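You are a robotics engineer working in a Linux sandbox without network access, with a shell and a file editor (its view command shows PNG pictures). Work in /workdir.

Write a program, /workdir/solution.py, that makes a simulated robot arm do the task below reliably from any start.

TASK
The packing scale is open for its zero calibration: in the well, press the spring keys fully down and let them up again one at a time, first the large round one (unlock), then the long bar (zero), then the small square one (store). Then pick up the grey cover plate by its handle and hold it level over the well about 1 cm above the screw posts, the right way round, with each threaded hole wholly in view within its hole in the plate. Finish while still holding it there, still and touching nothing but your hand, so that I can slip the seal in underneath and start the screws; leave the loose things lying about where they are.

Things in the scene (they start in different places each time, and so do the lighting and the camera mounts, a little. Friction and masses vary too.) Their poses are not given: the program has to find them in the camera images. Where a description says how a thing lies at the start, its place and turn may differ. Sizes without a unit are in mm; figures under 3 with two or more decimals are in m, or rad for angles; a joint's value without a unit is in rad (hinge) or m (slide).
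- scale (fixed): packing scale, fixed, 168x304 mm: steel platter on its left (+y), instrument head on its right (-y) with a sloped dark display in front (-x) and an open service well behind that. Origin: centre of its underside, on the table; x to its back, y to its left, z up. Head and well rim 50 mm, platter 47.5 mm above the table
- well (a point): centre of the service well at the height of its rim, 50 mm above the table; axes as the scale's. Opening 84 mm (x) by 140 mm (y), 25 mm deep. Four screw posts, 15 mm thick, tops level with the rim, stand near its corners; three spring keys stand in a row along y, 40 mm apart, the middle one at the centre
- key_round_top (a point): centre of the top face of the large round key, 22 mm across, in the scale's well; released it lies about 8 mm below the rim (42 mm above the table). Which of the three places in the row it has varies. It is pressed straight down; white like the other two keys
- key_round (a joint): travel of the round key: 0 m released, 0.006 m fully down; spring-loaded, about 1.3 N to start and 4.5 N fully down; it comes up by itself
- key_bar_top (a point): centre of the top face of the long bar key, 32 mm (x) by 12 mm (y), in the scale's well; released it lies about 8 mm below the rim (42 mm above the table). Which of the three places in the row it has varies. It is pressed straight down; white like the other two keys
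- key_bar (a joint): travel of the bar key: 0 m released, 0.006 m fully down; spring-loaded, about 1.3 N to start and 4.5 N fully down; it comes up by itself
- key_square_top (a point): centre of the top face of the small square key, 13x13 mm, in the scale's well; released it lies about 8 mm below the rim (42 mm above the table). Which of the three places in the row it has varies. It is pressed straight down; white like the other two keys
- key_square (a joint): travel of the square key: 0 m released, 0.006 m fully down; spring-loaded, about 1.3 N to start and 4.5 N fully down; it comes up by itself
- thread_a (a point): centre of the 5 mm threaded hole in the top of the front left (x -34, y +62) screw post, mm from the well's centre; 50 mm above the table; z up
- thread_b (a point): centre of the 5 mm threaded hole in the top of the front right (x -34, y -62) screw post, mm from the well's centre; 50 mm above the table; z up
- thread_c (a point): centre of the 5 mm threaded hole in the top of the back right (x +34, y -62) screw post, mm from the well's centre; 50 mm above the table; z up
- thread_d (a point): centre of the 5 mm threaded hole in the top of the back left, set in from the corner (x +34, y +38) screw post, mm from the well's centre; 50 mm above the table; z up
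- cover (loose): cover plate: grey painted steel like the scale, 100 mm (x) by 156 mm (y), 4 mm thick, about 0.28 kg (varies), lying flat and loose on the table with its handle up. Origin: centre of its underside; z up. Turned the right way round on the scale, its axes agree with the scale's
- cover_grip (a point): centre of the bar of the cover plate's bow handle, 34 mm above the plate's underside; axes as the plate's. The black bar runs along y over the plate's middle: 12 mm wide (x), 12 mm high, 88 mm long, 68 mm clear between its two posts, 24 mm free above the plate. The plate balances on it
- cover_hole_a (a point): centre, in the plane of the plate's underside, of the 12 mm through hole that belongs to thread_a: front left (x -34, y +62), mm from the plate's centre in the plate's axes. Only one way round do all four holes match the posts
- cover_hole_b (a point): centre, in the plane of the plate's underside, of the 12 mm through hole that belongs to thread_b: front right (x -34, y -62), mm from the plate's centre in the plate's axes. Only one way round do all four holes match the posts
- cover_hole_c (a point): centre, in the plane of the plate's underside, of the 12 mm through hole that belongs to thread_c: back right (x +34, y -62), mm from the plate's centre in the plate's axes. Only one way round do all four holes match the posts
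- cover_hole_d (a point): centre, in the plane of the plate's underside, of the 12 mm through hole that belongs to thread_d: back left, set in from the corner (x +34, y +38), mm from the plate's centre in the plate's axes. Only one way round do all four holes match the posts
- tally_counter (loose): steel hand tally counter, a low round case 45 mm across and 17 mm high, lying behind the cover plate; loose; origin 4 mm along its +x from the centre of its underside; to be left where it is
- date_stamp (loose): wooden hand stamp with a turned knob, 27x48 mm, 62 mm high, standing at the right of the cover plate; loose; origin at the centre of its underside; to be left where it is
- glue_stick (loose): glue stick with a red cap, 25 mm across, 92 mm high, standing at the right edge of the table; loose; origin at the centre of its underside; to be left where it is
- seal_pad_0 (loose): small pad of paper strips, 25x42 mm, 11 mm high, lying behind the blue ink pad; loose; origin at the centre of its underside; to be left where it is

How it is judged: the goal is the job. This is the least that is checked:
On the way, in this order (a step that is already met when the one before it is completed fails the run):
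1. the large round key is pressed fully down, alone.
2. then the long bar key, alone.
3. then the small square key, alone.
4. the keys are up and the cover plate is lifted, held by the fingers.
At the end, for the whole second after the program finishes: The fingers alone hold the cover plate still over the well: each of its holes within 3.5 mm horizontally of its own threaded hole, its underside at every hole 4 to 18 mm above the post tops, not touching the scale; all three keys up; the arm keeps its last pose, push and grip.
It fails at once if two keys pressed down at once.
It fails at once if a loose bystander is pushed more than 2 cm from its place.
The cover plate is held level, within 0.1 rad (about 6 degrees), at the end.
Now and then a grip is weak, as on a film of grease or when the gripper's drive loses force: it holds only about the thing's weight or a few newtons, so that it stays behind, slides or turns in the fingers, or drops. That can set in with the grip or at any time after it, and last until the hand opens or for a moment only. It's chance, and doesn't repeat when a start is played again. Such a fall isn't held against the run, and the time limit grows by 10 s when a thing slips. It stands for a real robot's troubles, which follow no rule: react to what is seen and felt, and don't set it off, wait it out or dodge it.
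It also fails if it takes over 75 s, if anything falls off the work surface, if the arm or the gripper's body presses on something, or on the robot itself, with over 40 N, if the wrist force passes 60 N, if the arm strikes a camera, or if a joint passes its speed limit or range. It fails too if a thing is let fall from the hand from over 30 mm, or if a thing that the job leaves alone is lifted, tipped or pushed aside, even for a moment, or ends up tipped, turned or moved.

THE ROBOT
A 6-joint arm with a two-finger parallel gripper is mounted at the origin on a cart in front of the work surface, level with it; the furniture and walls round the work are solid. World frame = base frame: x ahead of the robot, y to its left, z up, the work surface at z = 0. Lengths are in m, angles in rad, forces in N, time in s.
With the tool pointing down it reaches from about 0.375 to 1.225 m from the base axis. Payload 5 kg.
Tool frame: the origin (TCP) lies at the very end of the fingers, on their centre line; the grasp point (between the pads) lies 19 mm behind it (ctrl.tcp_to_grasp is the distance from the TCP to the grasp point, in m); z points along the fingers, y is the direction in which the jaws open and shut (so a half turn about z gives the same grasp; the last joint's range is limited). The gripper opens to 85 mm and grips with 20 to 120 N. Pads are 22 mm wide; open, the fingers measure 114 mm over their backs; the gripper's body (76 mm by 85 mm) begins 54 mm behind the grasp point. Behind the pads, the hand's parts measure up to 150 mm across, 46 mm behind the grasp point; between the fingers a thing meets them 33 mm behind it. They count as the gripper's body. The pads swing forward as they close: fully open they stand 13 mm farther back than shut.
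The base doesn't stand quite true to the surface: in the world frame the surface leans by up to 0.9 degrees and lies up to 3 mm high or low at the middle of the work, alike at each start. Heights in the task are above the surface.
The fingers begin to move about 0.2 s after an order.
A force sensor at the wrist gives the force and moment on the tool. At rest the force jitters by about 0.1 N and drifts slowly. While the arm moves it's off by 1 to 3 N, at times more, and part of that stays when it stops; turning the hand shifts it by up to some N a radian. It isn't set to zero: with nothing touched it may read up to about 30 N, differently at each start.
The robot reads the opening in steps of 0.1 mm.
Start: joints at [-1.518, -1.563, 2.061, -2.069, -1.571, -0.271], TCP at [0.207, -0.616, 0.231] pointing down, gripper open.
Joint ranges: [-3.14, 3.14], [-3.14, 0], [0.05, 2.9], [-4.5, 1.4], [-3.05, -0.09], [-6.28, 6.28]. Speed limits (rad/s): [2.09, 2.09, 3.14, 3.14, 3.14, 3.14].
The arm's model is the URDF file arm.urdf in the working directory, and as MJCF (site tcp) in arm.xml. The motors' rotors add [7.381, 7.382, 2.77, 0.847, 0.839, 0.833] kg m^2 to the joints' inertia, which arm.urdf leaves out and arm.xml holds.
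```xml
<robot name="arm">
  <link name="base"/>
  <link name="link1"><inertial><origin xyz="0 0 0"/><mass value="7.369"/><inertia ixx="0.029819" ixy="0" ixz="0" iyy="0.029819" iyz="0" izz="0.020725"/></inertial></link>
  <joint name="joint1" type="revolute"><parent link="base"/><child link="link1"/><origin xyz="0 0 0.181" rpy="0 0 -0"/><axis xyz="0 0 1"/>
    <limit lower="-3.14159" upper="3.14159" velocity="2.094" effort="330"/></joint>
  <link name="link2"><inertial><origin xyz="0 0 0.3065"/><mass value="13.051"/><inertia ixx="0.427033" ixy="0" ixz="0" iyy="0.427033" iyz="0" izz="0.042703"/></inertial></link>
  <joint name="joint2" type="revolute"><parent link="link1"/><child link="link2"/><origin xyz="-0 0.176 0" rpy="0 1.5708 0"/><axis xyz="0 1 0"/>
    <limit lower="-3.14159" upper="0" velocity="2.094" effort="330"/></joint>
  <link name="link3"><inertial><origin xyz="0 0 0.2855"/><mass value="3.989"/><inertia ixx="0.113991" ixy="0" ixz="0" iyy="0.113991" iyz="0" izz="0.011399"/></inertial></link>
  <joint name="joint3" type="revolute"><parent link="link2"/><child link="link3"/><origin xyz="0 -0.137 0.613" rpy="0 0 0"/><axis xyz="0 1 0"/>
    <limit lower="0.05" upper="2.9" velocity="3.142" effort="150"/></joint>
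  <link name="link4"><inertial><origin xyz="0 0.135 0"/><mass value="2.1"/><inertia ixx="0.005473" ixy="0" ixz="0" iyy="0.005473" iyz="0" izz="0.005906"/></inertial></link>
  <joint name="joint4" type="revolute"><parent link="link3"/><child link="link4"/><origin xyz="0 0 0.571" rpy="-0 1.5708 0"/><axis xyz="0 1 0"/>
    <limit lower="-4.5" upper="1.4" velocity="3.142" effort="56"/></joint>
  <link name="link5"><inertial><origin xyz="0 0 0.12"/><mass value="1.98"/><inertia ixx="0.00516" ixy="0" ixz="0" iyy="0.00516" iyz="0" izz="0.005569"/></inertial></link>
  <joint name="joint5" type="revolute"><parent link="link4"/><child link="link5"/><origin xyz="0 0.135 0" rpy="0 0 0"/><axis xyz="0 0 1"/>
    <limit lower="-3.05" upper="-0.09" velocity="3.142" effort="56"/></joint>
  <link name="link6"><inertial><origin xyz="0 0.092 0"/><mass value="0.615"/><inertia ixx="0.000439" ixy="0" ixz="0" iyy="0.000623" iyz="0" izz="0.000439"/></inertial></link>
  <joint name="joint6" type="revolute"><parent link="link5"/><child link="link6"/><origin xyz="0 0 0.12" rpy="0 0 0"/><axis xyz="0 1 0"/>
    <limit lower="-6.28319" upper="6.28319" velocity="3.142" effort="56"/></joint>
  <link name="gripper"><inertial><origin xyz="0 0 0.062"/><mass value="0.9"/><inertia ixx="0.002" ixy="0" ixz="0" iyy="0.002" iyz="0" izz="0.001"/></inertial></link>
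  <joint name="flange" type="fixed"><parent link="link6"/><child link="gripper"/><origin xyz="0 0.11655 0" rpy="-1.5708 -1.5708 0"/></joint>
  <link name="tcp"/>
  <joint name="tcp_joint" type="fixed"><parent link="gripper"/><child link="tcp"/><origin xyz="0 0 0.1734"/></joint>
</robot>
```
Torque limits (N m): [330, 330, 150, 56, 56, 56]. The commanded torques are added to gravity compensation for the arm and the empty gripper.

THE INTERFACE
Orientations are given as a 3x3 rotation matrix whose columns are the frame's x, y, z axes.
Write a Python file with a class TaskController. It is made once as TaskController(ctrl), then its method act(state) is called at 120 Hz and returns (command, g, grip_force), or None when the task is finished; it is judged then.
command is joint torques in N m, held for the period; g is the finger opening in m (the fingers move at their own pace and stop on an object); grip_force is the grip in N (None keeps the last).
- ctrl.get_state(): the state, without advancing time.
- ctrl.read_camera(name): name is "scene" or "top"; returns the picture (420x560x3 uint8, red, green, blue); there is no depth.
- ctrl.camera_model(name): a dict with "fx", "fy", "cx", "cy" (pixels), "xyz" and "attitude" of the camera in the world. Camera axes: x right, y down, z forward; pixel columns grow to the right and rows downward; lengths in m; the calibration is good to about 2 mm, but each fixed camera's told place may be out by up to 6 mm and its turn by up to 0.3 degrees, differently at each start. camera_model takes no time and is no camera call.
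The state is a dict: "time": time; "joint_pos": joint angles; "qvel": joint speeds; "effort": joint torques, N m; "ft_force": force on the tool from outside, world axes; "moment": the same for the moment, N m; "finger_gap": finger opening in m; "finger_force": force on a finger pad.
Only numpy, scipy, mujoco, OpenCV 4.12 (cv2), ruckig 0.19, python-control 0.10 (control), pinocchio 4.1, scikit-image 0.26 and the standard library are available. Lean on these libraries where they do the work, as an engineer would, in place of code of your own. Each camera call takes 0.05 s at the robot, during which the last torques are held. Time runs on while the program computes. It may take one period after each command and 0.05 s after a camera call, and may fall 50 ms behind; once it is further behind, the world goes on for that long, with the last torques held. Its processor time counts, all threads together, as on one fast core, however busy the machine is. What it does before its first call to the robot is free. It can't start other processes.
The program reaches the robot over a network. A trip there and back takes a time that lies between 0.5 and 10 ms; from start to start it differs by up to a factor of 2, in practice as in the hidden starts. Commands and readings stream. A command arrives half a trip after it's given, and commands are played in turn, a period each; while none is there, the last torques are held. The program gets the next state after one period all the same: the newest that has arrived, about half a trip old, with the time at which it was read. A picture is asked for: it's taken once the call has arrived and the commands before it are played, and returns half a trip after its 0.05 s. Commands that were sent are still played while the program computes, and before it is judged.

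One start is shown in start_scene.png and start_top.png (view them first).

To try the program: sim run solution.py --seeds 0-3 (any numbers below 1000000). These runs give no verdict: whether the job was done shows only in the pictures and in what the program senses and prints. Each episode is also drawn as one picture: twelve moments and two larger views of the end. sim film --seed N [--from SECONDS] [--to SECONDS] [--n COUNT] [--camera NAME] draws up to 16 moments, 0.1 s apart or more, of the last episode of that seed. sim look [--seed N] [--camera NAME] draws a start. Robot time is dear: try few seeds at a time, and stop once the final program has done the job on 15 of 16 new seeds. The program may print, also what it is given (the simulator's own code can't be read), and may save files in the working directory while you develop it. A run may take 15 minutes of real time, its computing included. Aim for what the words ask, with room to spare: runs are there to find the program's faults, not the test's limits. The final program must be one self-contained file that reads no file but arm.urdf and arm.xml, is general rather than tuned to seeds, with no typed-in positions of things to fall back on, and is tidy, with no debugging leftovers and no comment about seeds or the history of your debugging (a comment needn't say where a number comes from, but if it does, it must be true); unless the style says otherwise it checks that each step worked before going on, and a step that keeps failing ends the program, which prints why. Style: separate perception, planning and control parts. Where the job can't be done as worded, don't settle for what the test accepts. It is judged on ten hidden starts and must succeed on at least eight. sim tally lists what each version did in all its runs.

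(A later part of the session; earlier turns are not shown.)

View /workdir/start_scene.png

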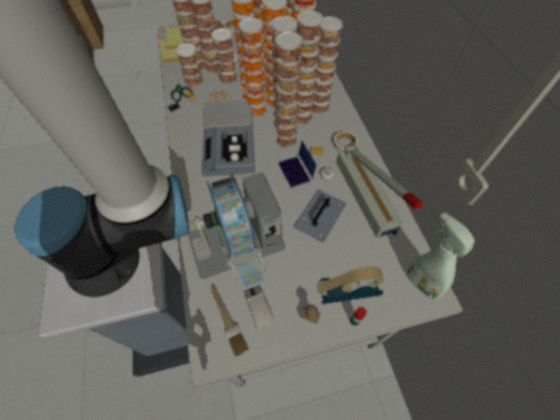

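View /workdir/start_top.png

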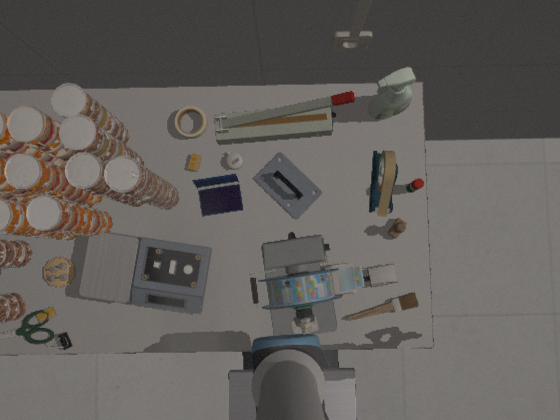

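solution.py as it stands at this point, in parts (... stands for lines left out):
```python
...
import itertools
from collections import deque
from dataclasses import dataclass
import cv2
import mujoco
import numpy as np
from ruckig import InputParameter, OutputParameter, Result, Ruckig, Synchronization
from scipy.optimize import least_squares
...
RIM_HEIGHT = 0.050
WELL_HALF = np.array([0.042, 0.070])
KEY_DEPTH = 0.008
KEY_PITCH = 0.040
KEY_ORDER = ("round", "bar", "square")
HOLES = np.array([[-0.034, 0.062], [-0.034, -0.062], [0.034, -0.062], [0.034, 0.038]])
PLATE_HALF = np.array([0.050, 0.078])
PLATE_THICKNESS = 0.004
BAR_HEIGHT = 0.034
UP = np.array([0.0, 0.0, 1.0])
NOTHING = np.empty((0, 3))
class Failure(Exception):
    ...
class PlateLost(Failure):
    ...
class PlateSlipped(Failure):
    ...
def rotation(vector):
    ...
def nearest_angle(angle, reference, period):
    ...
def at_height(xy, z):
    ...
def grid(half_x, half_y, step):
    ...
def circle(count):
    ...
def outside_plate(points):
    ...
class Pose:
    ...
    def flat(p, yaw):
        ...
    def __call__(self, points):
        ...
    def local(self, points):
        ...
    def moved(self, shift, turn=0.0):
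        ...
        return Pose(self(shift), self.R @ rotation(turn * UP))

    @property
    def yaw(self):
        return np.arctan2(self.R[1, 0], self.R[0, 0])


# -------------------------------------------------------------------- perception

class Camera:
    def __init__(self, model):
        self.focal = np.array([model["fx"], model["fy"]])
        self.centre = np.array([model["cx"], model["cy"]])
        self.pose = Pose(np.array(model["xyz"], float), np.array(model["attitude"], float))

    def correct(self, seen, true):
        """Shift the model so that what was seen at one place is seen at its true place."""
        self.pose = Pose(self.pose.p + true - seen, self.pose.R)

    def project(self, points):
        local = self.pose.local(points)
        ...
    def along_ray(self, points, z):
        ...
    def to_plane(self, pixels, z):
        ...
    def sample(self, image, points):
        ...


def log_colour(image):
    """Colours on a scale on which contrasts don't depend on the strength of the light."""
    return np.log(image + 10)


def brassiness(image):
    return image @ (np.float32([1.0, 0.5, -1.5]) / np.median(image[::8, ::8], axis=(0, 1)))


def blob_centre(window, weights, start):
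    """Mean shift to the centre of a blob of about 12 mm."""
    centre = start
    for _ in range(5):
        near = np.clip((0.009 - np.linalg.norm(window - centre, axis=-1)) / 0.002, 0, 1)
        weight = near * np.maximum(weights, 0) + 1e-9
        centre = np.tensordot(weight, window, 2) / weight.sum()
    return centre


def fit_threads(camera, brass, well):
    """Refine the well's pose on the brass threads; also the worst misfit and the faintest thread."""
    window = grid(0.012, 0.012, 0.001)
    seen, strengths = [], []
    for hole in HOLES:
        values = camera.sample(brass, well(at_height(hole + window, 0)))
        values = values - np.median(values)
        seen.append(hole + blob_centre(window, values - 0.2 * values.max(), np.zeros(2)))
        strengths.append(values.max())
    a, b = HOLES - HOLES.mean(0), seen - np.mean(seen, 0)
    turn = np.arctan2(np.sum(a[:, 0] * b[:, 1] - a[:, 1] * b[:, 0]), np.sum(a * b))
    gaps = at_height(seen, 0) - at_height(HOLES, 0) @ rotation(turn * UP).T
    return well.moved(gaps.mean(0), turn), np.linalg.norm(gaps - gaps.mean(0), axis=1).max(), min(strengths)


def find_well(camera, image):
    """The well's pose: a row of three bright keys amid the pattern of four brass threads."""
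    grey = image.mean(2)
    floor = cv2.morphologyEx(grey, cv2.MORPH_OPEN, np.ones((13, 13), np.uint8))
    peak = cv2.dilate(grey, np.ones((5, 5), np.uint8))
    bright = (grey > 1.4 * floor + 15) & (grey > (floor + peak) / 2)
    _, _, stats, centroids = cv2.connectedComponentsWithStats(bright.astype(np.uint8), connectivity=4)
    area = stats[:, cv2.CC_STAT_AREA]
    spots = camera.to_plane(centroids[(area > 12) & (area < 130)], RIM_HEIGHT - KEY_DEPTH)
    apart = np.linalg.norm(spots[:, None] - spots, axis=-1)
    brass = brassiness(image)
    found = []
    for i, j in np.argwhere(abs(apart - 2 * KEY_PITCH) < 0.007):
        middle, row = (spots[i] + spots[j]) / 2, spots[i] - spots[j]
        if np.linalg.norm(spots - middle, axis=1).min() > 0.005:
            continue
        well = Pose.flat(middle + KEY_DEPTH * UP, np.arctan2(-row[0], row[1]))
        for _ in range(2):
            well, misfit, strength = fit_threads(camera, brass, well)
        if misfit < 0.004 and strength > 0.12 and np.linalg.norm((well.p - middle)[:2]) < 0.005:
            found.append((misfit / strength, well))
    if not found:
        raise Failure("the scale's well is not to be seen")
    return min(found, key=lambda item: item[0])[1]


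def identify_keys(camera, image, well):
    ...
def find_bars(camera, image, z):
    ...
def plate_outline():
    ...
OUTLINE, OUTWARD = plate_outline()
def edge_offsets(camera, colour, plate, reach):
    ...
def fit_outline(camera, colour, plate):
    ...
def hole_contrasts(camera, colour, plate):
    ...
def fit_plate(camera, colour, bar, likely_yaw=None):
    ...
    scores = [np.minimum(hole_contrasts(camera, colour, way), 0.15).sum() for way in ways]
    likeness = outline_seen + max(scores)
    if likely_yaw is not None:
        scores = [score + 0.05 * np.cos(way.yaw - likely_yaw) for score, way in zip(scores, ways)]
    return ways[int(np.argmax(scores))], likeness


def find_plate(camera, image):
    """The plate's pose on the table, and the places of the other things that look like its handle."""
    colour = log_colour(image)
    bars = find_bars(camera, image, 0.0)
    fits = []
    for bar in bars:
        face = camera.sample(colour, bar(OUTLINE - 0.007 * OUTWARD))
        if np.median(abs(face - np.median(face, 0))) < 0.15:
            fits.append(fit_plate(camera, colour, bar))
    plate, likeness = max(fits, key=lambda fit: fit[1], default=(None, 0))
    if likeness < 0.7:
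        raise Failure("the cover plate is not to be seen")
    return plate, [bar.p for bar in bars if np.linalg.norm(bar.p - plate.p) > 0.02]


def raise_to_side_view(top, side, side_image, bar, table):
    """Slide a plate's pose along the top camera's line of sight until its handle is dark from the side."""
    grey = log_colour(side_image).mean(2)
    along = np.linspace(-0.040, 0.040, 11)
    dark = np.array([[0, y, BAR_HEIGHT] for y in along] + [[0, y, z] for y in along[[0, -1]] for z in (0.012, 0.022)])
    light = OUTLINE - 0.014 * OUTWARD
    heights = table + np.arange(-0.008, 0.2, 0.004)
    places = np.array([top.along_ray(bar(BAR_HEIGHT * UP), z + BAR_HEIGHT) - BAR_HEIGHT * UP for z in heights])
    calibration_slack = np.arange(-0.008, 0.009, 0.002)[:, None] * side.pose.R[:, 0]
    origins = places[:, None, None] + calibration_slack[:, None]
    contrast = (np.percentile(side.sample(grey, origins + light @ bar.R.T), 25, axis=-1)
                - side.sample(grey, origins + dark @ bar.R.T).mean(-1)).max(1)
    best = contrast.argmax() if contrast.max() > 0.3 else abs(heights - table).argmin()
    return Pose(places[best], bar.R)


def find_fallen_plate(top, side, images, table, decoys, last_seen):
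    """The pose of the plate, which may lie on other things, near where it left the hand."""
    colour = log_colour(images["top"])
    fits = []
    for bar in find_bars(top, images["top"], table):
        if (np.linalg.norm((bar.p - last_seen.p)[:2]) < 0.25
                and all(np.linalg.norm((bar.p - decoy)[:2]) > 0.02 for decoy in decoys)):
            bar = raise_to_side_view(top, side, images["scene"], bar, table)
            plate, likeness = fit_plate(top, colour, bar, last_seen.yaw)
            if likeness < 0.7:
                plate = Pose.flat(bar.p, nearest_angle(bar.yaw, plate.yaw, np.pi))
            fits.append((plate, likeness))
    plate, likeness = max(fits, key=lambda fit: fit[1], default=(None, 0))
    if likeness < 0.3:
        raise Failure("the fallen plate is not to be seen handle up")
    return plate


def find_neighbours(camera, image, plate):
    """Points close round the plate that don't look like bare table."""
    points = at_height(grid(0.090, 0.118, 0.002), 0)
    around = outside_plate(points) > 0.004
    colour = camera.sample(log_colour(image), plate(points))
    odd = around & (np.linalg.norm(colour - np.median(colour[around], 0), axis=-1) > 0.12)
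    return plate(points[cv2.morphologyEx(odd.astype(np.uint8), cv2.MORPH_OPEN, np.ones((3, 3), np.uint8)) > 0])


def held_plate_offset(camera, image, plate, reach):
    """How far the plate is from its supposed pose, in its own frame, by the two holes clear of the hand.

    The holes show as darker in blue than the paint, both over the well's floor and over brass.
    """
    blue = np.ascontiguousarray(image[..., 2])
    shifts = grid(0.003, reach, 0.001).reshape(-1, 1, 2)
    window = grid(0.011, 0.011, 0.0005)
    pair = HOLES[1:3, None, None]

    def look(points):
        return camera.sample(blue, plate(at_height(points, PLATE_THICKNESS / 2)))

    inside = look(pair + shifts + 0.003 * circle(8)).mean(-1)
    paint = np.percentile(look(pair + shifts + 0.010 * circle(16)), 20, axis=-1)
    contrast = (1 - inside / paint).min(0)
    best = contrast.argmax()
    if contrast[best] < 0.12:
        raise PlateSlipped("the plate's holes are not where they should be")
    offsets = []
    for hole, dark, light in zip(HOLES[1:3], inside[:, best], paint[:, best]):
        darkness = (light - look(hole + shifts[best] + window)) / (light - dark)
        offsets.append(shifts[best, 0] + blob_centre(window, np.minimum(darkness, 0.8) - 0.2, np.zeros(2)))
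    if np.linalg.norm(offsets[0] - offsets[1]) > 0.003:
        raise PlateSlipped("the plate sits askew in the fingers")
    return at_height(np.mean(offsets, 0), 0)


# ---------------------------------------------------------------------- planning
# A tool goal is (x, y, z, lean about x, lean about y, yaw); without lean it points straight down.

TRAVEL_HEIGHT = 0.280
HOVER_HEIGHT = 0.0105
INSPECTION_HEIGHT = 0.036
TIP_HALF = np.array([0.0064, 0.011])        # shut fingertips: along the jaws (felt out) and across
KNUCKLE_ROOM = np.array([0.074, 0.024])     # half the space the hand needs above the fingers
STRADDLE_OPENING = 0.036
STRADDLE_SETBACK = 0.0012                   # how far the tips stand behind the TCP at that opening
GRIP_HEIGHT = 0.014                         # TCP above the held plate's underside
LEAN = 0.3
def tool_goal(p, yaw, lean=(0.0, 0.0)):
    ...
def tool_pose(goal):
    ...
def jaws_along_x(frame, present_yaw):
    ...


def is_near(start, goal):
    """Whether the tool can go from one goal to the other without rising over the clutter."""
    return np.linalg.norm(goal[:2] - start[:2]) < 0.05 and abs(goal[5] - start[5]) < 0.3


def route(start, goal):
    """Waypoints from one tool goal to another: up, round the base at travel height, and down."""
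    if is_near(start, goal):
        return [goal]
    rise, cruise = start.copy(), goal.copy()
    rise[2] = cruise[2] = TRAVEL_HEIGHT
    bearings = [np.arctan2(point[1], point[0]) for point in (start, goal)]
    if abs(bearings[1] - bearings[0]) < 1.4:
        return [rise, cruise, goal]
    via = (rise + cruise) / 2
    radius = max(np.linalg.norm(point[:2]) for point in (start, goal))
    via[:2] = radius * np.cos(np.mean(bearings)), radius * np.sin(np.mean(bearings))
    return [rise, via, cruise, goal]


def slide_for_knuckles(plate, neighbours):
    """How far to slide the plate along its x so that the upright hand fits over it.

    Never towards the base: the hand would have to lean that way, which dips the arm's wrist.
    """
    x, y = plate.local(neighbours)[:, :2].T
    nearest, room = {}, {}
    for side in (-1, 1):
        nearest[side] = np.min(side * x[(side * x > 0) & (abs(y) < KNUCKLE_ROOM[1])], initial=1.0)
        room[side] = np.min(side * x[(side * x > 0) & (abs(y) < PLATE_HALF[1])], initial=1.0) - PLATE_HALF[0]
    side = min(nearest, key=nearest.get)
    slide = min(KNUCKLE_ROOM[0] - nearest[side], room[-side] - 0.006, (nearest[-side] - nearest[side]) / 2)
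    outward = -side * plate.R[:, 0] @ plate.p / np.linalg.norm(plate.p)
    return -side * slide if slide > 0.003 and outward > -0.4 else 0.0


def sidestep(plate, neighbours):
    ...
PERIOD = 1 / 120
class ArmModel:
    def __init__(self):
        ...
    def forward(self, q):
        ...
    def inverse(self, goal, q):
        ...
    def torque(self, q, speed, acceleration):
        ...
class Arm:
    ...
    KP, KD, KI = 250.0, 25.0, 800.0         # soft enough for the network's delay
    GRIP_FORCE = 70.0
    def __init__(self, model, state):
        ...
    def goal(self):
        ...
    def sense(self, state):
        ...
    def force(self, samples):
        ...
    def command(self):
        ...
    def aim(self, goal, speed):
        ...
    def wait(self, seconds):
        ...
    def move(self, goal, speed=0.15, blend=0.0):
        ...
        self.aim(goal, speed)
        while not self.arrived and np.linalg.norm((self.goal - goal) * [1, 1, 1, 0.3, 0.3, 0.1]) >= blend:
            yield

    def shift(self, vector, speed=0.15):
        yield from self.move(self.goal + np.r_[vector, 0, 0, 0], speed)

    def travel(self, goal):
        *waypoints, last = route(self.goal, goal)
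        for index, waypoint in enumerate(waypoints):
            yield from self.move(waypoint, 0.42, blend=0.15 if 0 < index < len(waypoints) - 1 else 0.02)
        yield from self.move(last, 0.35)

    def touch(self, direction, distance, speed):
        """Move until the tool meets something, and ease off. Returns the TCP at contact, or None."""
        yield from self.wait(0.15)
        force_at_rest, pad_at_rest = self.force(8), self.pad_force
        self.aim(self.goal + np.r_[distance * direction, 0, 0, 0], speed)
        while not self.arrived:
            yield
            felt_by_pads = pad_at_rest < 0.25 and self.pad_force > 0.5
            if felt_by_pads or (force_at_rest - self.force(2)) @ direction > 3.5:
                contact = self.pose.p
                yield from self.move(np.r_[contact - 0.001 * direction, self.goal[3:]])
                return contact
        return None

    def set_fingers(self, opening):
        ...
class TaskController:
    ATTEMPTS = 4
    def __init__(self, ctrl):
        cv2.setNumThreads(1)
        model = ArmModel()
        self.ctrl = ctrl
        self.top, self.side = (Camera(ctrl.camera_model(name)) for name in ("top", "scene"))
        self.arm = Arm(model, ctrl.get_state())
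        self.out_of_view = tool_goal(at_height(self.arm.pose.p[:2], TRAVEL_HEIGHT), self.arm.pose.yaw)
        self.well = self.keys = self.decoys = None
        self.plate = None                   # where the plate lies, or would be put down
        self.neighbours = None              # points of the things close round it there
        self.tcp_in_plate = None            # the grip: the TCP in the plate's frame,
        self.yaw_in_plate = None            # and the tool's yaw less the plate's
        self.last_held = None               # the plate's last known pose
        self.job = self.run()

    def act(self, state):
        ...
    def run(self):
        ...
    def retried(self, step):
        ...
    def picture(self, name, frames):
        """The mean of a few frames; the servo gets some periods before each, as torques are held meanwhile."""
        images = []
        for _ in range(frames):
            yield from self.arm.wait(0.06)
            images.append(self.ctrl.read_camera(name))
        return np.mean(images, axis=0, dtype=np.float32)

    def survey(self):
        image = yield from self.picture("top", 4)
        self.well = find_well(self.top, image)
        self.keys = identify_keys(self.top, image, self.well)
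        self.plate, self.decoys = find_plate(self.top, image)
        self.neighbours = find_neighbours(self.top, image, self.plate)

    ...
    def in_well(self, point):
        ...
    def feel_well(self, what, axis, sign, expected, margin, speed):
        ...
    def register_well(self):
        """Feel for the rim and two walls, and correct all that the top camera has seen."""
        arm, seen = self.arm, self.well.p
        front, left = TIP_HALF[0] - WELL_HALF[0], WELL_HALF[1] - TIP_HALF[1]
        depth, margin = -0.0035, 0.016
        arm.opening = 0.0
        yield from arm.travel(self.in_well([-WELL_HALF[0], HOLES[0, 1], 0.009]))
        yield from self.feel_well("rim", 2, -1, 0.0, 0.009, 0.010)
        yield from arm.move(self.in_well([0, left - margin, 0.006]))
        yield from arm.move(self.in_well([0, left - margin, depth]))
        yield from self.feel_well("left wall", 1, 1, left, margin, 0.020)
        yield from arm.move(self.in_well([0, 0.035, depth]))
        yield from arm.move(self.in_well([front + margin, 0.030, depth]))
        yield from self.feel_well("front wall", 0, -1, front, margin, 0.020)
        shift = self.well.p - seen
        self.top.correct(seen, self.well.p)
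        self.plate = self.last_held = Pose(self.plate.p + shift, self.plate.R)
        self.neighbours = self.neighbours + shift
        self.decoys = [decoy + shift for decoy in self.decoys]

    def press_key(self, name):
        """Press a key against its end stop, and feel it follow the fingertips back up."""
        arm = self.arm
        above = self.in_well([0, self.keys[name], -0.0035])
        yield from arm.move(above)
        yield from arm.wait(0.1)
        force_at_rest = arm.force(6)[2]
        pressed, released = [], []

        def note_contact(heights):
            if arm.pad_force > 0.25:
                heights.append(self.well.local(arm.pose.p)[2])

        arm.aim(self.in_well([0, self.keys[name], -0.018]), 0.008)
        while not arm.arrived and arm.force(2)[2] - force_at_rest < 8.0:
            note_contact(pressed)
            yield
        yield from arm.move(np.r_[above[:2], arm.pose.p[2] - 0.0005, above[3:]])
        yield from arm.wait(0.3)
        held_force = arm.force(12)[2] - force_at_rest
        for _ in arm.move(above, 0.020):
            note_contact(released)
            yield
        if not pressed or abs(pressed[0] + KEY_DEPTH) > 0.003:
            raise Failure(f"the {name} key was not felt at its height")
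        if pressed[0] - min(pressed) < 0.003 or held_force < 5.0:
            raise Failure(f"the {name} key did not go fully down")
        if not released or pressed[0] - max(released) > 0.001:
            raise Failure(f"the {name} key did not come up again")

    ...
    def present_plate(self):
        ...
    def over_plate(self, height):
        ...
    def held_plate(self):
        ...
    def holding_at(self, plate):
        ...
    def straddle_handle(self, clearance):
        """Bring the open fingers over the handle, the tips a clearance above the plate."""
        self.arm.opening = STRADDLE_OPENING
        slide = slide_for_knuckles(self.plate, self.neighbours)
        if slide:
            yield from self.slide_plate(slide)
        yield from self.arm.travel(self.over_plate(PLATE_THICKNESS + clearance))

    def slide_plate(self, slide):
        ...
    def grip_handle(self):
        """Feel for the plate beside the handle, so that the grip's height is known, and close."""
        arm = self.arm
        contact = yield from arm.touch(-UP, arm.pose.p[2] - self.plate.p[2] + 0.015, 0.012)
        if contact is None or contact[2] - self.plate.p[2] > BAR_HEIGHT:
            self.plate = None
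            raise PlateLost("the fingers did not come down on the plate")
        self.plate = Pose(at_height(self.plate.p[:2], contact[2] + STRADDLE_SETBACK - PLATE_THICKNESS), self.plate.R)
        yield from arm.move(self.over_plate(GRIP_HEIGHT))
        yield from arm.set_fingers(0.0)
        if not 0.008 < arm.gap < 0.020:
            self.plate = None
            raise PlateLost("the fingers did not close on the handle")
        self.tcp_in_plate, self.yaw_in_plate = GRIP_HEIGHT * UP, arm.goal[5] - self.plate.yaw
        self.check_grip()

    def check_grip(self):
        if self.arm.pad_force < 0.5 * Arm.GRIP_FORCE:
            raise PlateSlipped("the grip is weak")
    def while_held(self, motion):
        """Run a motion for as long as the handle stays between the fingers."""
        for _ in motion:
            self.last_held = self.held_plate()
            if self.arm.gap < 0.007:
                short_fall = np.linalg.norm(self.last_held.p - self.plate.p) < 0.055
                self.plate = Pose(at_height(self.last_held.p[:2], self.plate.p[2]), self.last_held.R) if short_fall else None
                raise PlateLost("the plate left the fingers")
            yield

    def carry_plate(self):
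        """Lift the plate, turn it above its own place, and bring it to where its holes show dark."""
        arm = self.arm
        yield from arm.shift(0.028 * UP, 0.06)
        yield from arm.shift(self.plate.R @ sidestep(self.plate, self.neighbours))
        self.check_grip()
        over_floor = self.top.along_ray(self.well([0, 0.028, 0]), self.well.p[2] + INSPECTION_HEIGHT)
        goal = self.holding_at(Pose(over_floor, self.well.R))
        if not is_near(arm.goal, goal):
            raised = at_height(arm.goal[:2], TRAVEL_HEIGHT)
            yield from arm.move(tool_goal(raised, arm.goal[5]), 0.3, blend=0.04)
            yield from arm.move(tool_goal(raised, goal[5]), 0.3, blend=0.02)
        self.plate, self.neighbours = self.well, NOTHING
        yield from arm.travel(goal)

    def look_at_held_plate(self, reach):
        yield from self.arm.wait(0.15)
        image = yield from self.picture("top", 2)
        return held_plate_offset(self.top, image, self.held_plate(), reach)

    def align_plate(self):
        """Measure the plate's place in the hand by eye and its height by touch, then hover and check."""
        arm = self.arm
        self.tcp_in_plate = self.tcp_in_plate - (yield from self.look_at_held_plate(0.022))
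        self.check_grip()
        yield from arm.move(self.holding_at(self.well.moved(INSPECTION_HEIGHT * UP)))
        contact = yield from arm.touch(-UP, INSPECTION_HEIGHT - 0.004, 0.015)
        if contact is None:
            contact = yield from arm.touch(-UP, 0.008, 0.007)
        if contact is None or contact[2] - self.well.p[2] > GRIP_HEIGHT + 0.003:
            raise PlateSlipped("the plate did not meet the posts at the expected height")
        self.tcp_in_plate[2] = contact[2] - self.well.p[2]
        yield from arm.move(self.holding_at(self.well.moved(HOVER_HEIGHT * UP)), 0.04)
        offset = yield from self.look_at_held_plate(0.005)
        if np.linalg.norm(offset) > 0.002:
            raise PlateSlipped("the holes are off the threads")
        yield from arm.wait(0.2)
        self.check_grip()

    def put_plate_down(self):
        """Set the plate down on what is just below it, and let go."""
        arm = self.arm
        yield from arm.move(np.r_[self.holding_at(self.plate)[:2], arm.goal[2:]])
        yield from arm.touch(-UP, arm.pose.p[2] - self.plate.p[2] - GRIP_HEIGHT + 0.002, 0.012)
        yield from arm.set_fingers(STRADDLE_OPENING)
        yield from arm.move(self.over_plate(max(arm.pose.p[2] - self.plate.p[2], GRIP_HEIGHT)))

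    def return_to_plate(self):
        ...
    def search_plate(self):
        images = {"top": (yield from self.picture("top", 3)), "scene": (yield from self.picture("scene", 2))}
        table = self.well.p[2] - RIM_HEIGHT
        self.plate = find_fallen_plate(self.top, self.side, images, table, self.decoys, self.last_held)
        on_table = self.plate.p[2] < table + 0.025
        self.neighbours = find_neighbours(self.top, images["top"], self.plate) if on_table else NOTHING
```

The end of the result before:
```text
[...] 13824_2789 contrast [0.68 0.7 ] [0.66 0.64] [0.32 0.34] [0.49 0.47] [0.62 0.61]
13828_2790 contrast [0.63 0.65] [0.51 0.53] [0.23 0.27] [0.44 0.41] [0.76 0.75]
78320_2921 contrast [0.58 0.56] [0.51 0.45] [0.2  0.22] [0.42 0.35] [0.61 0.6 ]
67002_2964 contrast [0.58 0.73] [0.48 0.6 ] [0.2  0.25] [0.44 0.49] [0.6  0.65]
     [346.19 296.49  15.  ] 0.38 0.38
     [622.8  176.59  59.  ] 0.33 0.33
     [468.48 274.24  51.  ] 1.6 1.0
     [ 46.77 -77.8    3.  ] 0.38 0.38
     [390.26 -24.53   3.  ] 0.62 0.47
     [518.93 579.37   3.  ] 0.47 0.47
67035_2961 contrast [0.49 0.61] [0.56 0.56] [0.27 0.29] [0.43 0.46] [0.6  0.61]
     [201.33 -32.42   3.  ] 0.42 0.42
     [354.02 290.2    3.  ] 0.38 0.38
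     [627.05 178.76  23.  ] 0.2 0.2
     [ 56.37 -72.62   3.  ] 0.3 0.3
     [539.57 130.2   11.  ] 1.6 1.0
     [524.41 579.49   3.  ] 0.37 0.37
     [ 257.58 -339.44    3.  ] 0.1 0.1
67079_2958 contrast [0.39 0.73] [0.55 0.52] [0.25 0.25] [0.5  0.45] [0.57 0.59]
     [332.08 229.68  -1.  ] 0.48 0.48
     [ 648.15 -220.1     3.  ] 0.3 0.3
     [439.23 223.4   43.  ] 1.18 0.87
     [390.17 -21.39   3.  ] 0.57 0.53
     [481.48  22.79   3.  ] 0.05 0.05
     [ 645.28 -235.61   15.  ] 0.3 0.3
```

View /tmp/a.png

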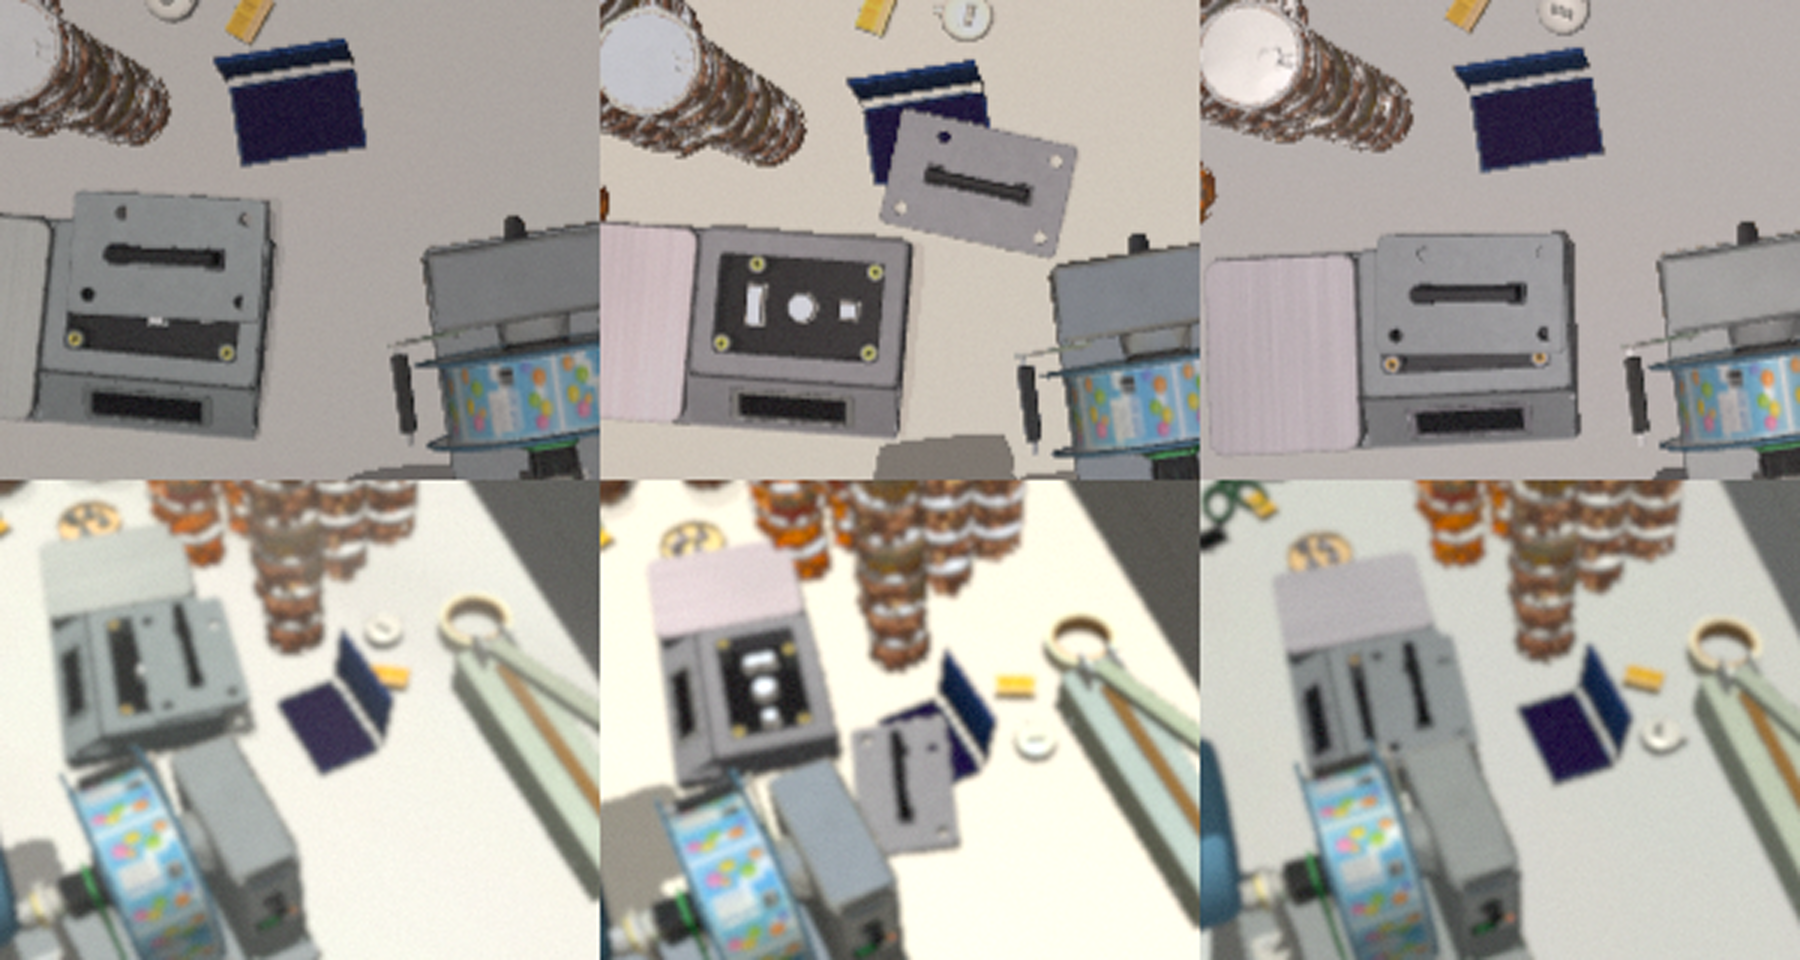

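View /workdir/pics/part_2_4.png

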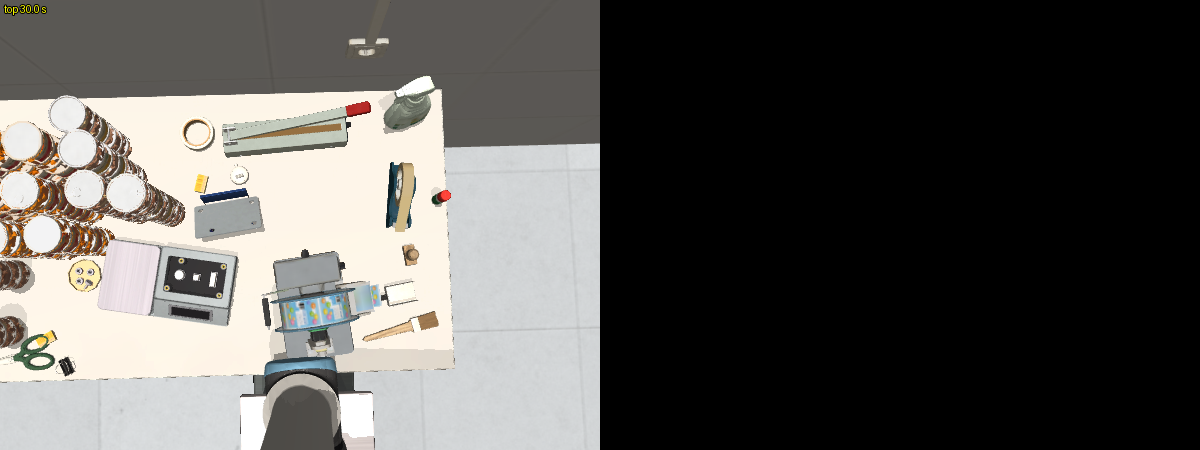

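```bash
cd /workdir; python - <<'E'
s=open('solution.py').read()
def rep(a,b,n=1):
    global s
    assert s.count(a)==n,(a,s.count(a))
    s=s.replace(a,b)
def between(a,b,new):
    global s
    i=s.index(a);j=s.index(b,i);s=s[:i]+new+s[j:]

between("def find_plate(","def raise_to_side_view",'''def find_plate(camera, image):
    """The pose of the plate on the table."""
    colour = log_colour(image)
    fits = []
    for bar in find_bars(camera, image, 0.0):
        face = camera.sample(colour, bar(OUTLINE - 0.007 * OUTWARD))
        if np.median(abs(face - np.median(face, 0))) < 0.15:
            fits.append(fit_plate(camera, colour, bar))
    plate, likeness = max(fits, key=lambda fit: fit[1], default=(None, 0))
    if likeness < PLATE_LIKENESS:
        raise Failure("the cover plate is not to be seen")
    return plate


''')
between("def find_fallen_plate(","def find_neighbours",'''def find_fallen_plate(top, side, images, table, last_held):
    """The pose of the plate, which may lie aslant or on other things, near where it left the hand.

    A handle counts if a whole plate shows round it, or a part of one and it wasn't there at the start.
    """
    colour = log_colour(images["top"])
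    darkening = (log_colour(images["start"]) - colour).mean(2)
    spine = at_height(np.linspace([0, -0.035], [0, 0.035], 15), BAR_HEIGHT)
    fits = []
    for bar in find_bars(top, images["top"], table):
        if np.linalg.norm((bar.p - last_held.p)[:2]) > 0.25:
            continue
        bar = raise_to_side_view(top, side, images["scene"], bar, table)
        plate, likeness = fit_plate(top, colour, bar, last_held.yaw)
        if likeness >= PLATE_LIKENESS:
            fits.append((plate, likeness))
        elif likeness > PLATE_LIKENESS / 2 and top.sample(darkening, bar(spine)).mean() > 0.3:
            fits.append((Pose.flat(bar.p, nearest_angle(bar.yaw, plate.yaw, np.pi)), likeness))
    if not fits:
        raise Failure("the fallen plate is not to be seen handle up")
    return max(fits, key=lambda fit: fit[1])[0]


''')
between("def held_plate_offset(","# ---------------------------------------------------------------------- planning",'''def held_plate_offset(camera, image, plate):
    """How far the plate is from its supposed pose, in its own frame, by holes over the well's dark floor."""
    shifts = grid(0.004, 0.022, 0.001).reshape(-1, 1, 2)
    window = grid(0.011, 0.011, 0.0005)
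    pair = OPEN_HOLES[:, None, None]

    def look(points):
        return camera.sample(image, plate(at_height(points, PLATE_THICKNESS / 2))).mean(-1)

    inside = look(pair + shifts + 0.003 * circle(8)).mean(-1)
    paint = np.percentile(look(pair + shifts + 0.010 * circle(16)), 20, axis=-1)
    contrast = 1 - inside / paint
    best = contrast.sum(0).argmax()
    if contrast[:, best].min() < 0.1:
        raise PlateSlipped("the plate's holes are not where they should be")
    offsets = []
    for hole, dark, light in zip(OPEN_HOLES, inside[:, best], paint[:, best]):
        darkness = (light - look(hole + shifts[best] + window)) / (light - dark)
        offsets.append(shifts[best, 0] + blob_centre(window, np.minimum(darkness, 0.8) - 0.2))
    return at_height(np.average(offsets, axis=0, weights=contrast[:, best] ** 2), 0)


def threads_in_view(camera, image, plate):
    """Whether brass shows through the holes; judged by hue, as the hand's shadow falls across them."""
    hue = log_colour(image) @ BRASS
    inside, paint = (camera.sample(hue, plate(at_height(OPEN_HOLES[:, None] + r * circle(16), PLATE_THICKNESS / 2)))
                     for r in (0.0035, 0.011))
    return np.min(inside.mean(1) - np.median(paint, axis=1)) > 0.25


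''')
rep('''def blob_centre(window, weights, start):
    """Mean shift to the centre of a blob of about 12 mm."""
    centre = start''','''def blob_centre(window, weights):
    """Mean shift from the window's middle to the centre of a blob of about 12 mm."""
    centre = np.zeros(2)''')
rep("values - 0.2 * values.max(), np.zeros(2))","values - 0.2 * values.max())")
between("def brassiness","def blob_centre","")
rep("    brass = brassiness(image)\n","    brass = image @ (BRASS / np.median(image[::8, ::8], axis=(0, 1)))\n")
rep('''-- perception

''','''-- perception

BRASS = np.float32([1.0, 0.5, -1.5])        # colour weights that answer to brass and not to grey
OPEN_HOLES = HOLES[1:3]                     # the holes that the arm doesn't hide when it is over the well
PLATE_LIKENESS = 0.85                       # least share of outline seen plus contrast of holes


''')
between("def route(start","def slide_for_knuckles",'''def route(start, goal, well):
    """Waypoints from one tool goal to another, each with the distance at which to blend into the next.

    The tool goes up, across at travel height and round the base, and down. It comes to the well and
    leaves it over the right-hand end of the scale, clear of whatever stands behind the scale.
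    """
    if is_near(start, goal):
        return [(goal, 0.0)]
    rise, cruise = start.copy(), goal.copy()
    rise[2] = cruise[2] = TRAVEL_HEIGHT
    ends = (rise, cruise)
    vias = []
    bearings = [np.arctan2(end[1], end[0]) for end in ends]
    if abs(bearings[1] - bearings[0]) > 1.2:
        radius, bearing = max(np.linalg.norm(end[:2]) for end in ends), np.mean(bearings)
        vias.append((np.r_[radius * np.cos(bearing), radius * np.sin(bearing), (rise + cruise)[2:] / 2], 0.15))
    gate = well([0, -0.080, 0])[:2]
    leaving, coming = (np.linalg.norm(end[:2] - well.p[:2]) < 0.1 for end in ends)
    if leaving and not coming:
        vias.insert(0, (np.r_[gate, rise[2:]], 0.06))
    if coming and not leaving:
        vias.append((np.r_[gate, cruise[2:]], 0.06))
    return [(rise, 0.02), *vias, (cruise, 0.02), (goal, 0.0)]


''')
between("    def travel(self, goal):","    def touch(",'''    def follow(self, waypoints):
        for goal, blend in waypoints:
            yield from self.move(goal, 0.4, blend)

''')
s=s.replace("self.arm.travel(","self.travel(").replace("arm.travel(","self.travel(")
rep('''    def survey(self):
        image = yield from self.picture("top", 4)''','''    def travel(self, goal):
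        yield from self.arm.follow(route(self.arm.goal, goal, self.well))

    def survey(self):
        image = self.start_image = yield from self.picture("top", 4)''')
rep("self.plate, self.decoys = find_plate","self.plate = find_plate")
rep("self.well = self.keys = self.decoys = None","self.well = self.keys = self.start_image = None")
rep("        self.decoys = [decoy + shift for decoy in self.decoys]\n","")
rep("@ direction > 3.5","@ direction > 5.0")
rep('''        images = {"top": (yield from self.picture("top", 3)), "scene": (yield from self.picture("scene", 2))}
''','''        images = {"start": self.start_image}
        for name in ("top", "scene"):
            images[name] = yield from self.picture(name, 3)
''')
rep("table, self.decoys, self.last_held","table, self.last_held")
rep('''        self.check_grip()

    def check_grip(self):
        if self.arm.pad_force < 0.5 * Arm.GRIP_FORCE:
''','''        self.least_pad_force = arm.pad_force
        self.check_grip()

    def check_grip(self):
        if self.least_pad_force < 0.5 * Arm.GRIP_FORCE:
''')
rep('''            self.last_held = self.held_plate()
''','''            self.last_held = self.held_plate()
            self.least_pad_force = min(self.least_pad_force, self.arm.pad_force)
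''')
rep('''        self.last_held = None ''','''        self.least_pad_force = None         # since the fingers closed
        self.last_held = None ''')
between("    def look_at_held_plate","        yield from arm.move(self.holding_at(self.well.moved(INSPECTION",'''    def align_plate(self):
        """Measure the plate's place in the hand by eye and its height by touch, then hover and check."""
        arm = self.arm
        yield from arm.wait(0.15)
        image = yield from self.picture("top", 2)
        self.tcp_in_plate -= held_plate_offset(self.top, image, self.held_plate())
        self.check_grip()
''')
between("        offset = yield from self.look_at","    def put_plate_down",'''        yield from arm.wait(0.1)
        image = yield from self.picture("top", 1)
        if not threads_in_view(self.top, image, self.held_plate()):
            raise PlateSlipped("the threads don't show in the holes")
        yield from arm.wait(0.25)
        self.check_grip()

''')
open('solution.py','w').write(s)

s=open('dev/wrap.py').read()
between("def held_plate_offset","_Base =",'''def held_plate_offset(camera, image, plate):
    LOOKS.append(dict(image=image.astype(np.float16), plate=(plate.p, plate.R), reach=.022, cam=(camera.pose.p, camera.pose.R)))
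    o = _hpo(camera, image, plate)
    print('look', (o[:2]*1e3).round(2))
    return o
_tiv = threads_in_view
def threads_in_view(camera, image, plate):
    LOOKS.append(dict(image=image.astype(np.float16), plate=(plate.p, plate.R), reach=.005, cam=(camera.pose.p, camera.pose.R)))
    return _tiv(camera, image, plate)
''')
open('dev/wrap.py','w').write(s)
E
cat > dev/geo.py <<'E'
import sys;sys.path.insert(0,'.')
from solution import *
import itertools
rng=np.random.default_rng(0);cup=np.array([.600,.315,0]);M=ArmModel()
def play(a,g):
    out=[]
    for _ in g:
        a.sense(dict(joint_pos=a.q_ref,qvel=a.speed_ref,finger_gap=0,finger_force=0,ft_force=np.zeros(3)));a.command();out.append(np.r_[a.goal,a.speed_ref,a.q_ref])
    return np.array(out)
res=[]
for wx,wy,yaw,(px,py),pyaw in itertools.product((.39,.47),(.19,.315),(-.23,.2),((.53,-.1),(.67,.04),(.6,-.13)),(-3,1.5,3)):
    a=Arm(M,dict(joint_pos=np.array([-1.518, -1.563, 2.061, -2.069, -1.571, -0.271]),finger_gap=0,finger_force=0,ft_force=np.zeros(3)))
    w=Pose.flat([wx,wy,.053],yaw);pl=Pose.flat([px,py,.003],pyaw);y=jaws_along_x(w,a.goal[5]);gy=jaws_along_x(pl,y)
    go=lambda g:play(a,a.follow(route(a.goal,g,w)))
    A=go(tool_goal(w([-.042,.062,.01]),y));play(a,a.move(tool_goal(w([0,.04,0]),y)))
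    B=go(tool_goal(pl([0,0,.04]),gy));fy=nearest_angle(yaw+gy-pyaw,gy,2*np.pi)
    D=np.vstack([play(a,a.move(tool_goal([px,py,.28],gy),.3,.04)),play(a,a.move(tool_goal([px,py,.28],fy),.3,.02))])
    C=go(tool_goal(w([0,.021,.05]),fy))
    def clr(T,half):
        return min(np.linalg.norm(np.maximum(abs(Pose.flat([*r[:2],0],r[5]).local(cup)[:2])-half,0)) for r in T[::3])-.038
    X=np.vstack([A,B,C,D])
    res.append([wx,wy,yaw,px,py,clr(np.vstack([A,B]),[.04,.068]),clr(C,[.078,.05]),len(C)/120,(abs(X[:,6:12])/[2.09,2.09,3.14,3.14,3.14,3.14]).max(),abs(X[:,-1]).max(),np.linalg.norm(X[:,:2],axis=1).min(),min(X[(X[:,1]<.13)&(X[:,1]>-.15)&(X[:,0]<.51),2],default=1)])
res=np.array(res);np.set_printoptions(precision=3,suppress=True,linewidth=150);print(res.min(0));print(res.max(0));print(res[res[:,6].argmin()])
E
python dev/geo.py
```

```text
[ 0.39   0.19  -0.23   0.53  -0.13   0.011  0.014  2.025  0.51   1.528  0.395  0.28 ]
[0.47  0.315 0.2   0.67  0.04  0.123 0.137 2.483 0.764 5.307 0.545 1.   ]
[0.47  0.315 0.2   0.67  0.04  0.011 0.014 2.067 0.629 1.775 0.545 1.   ]
```

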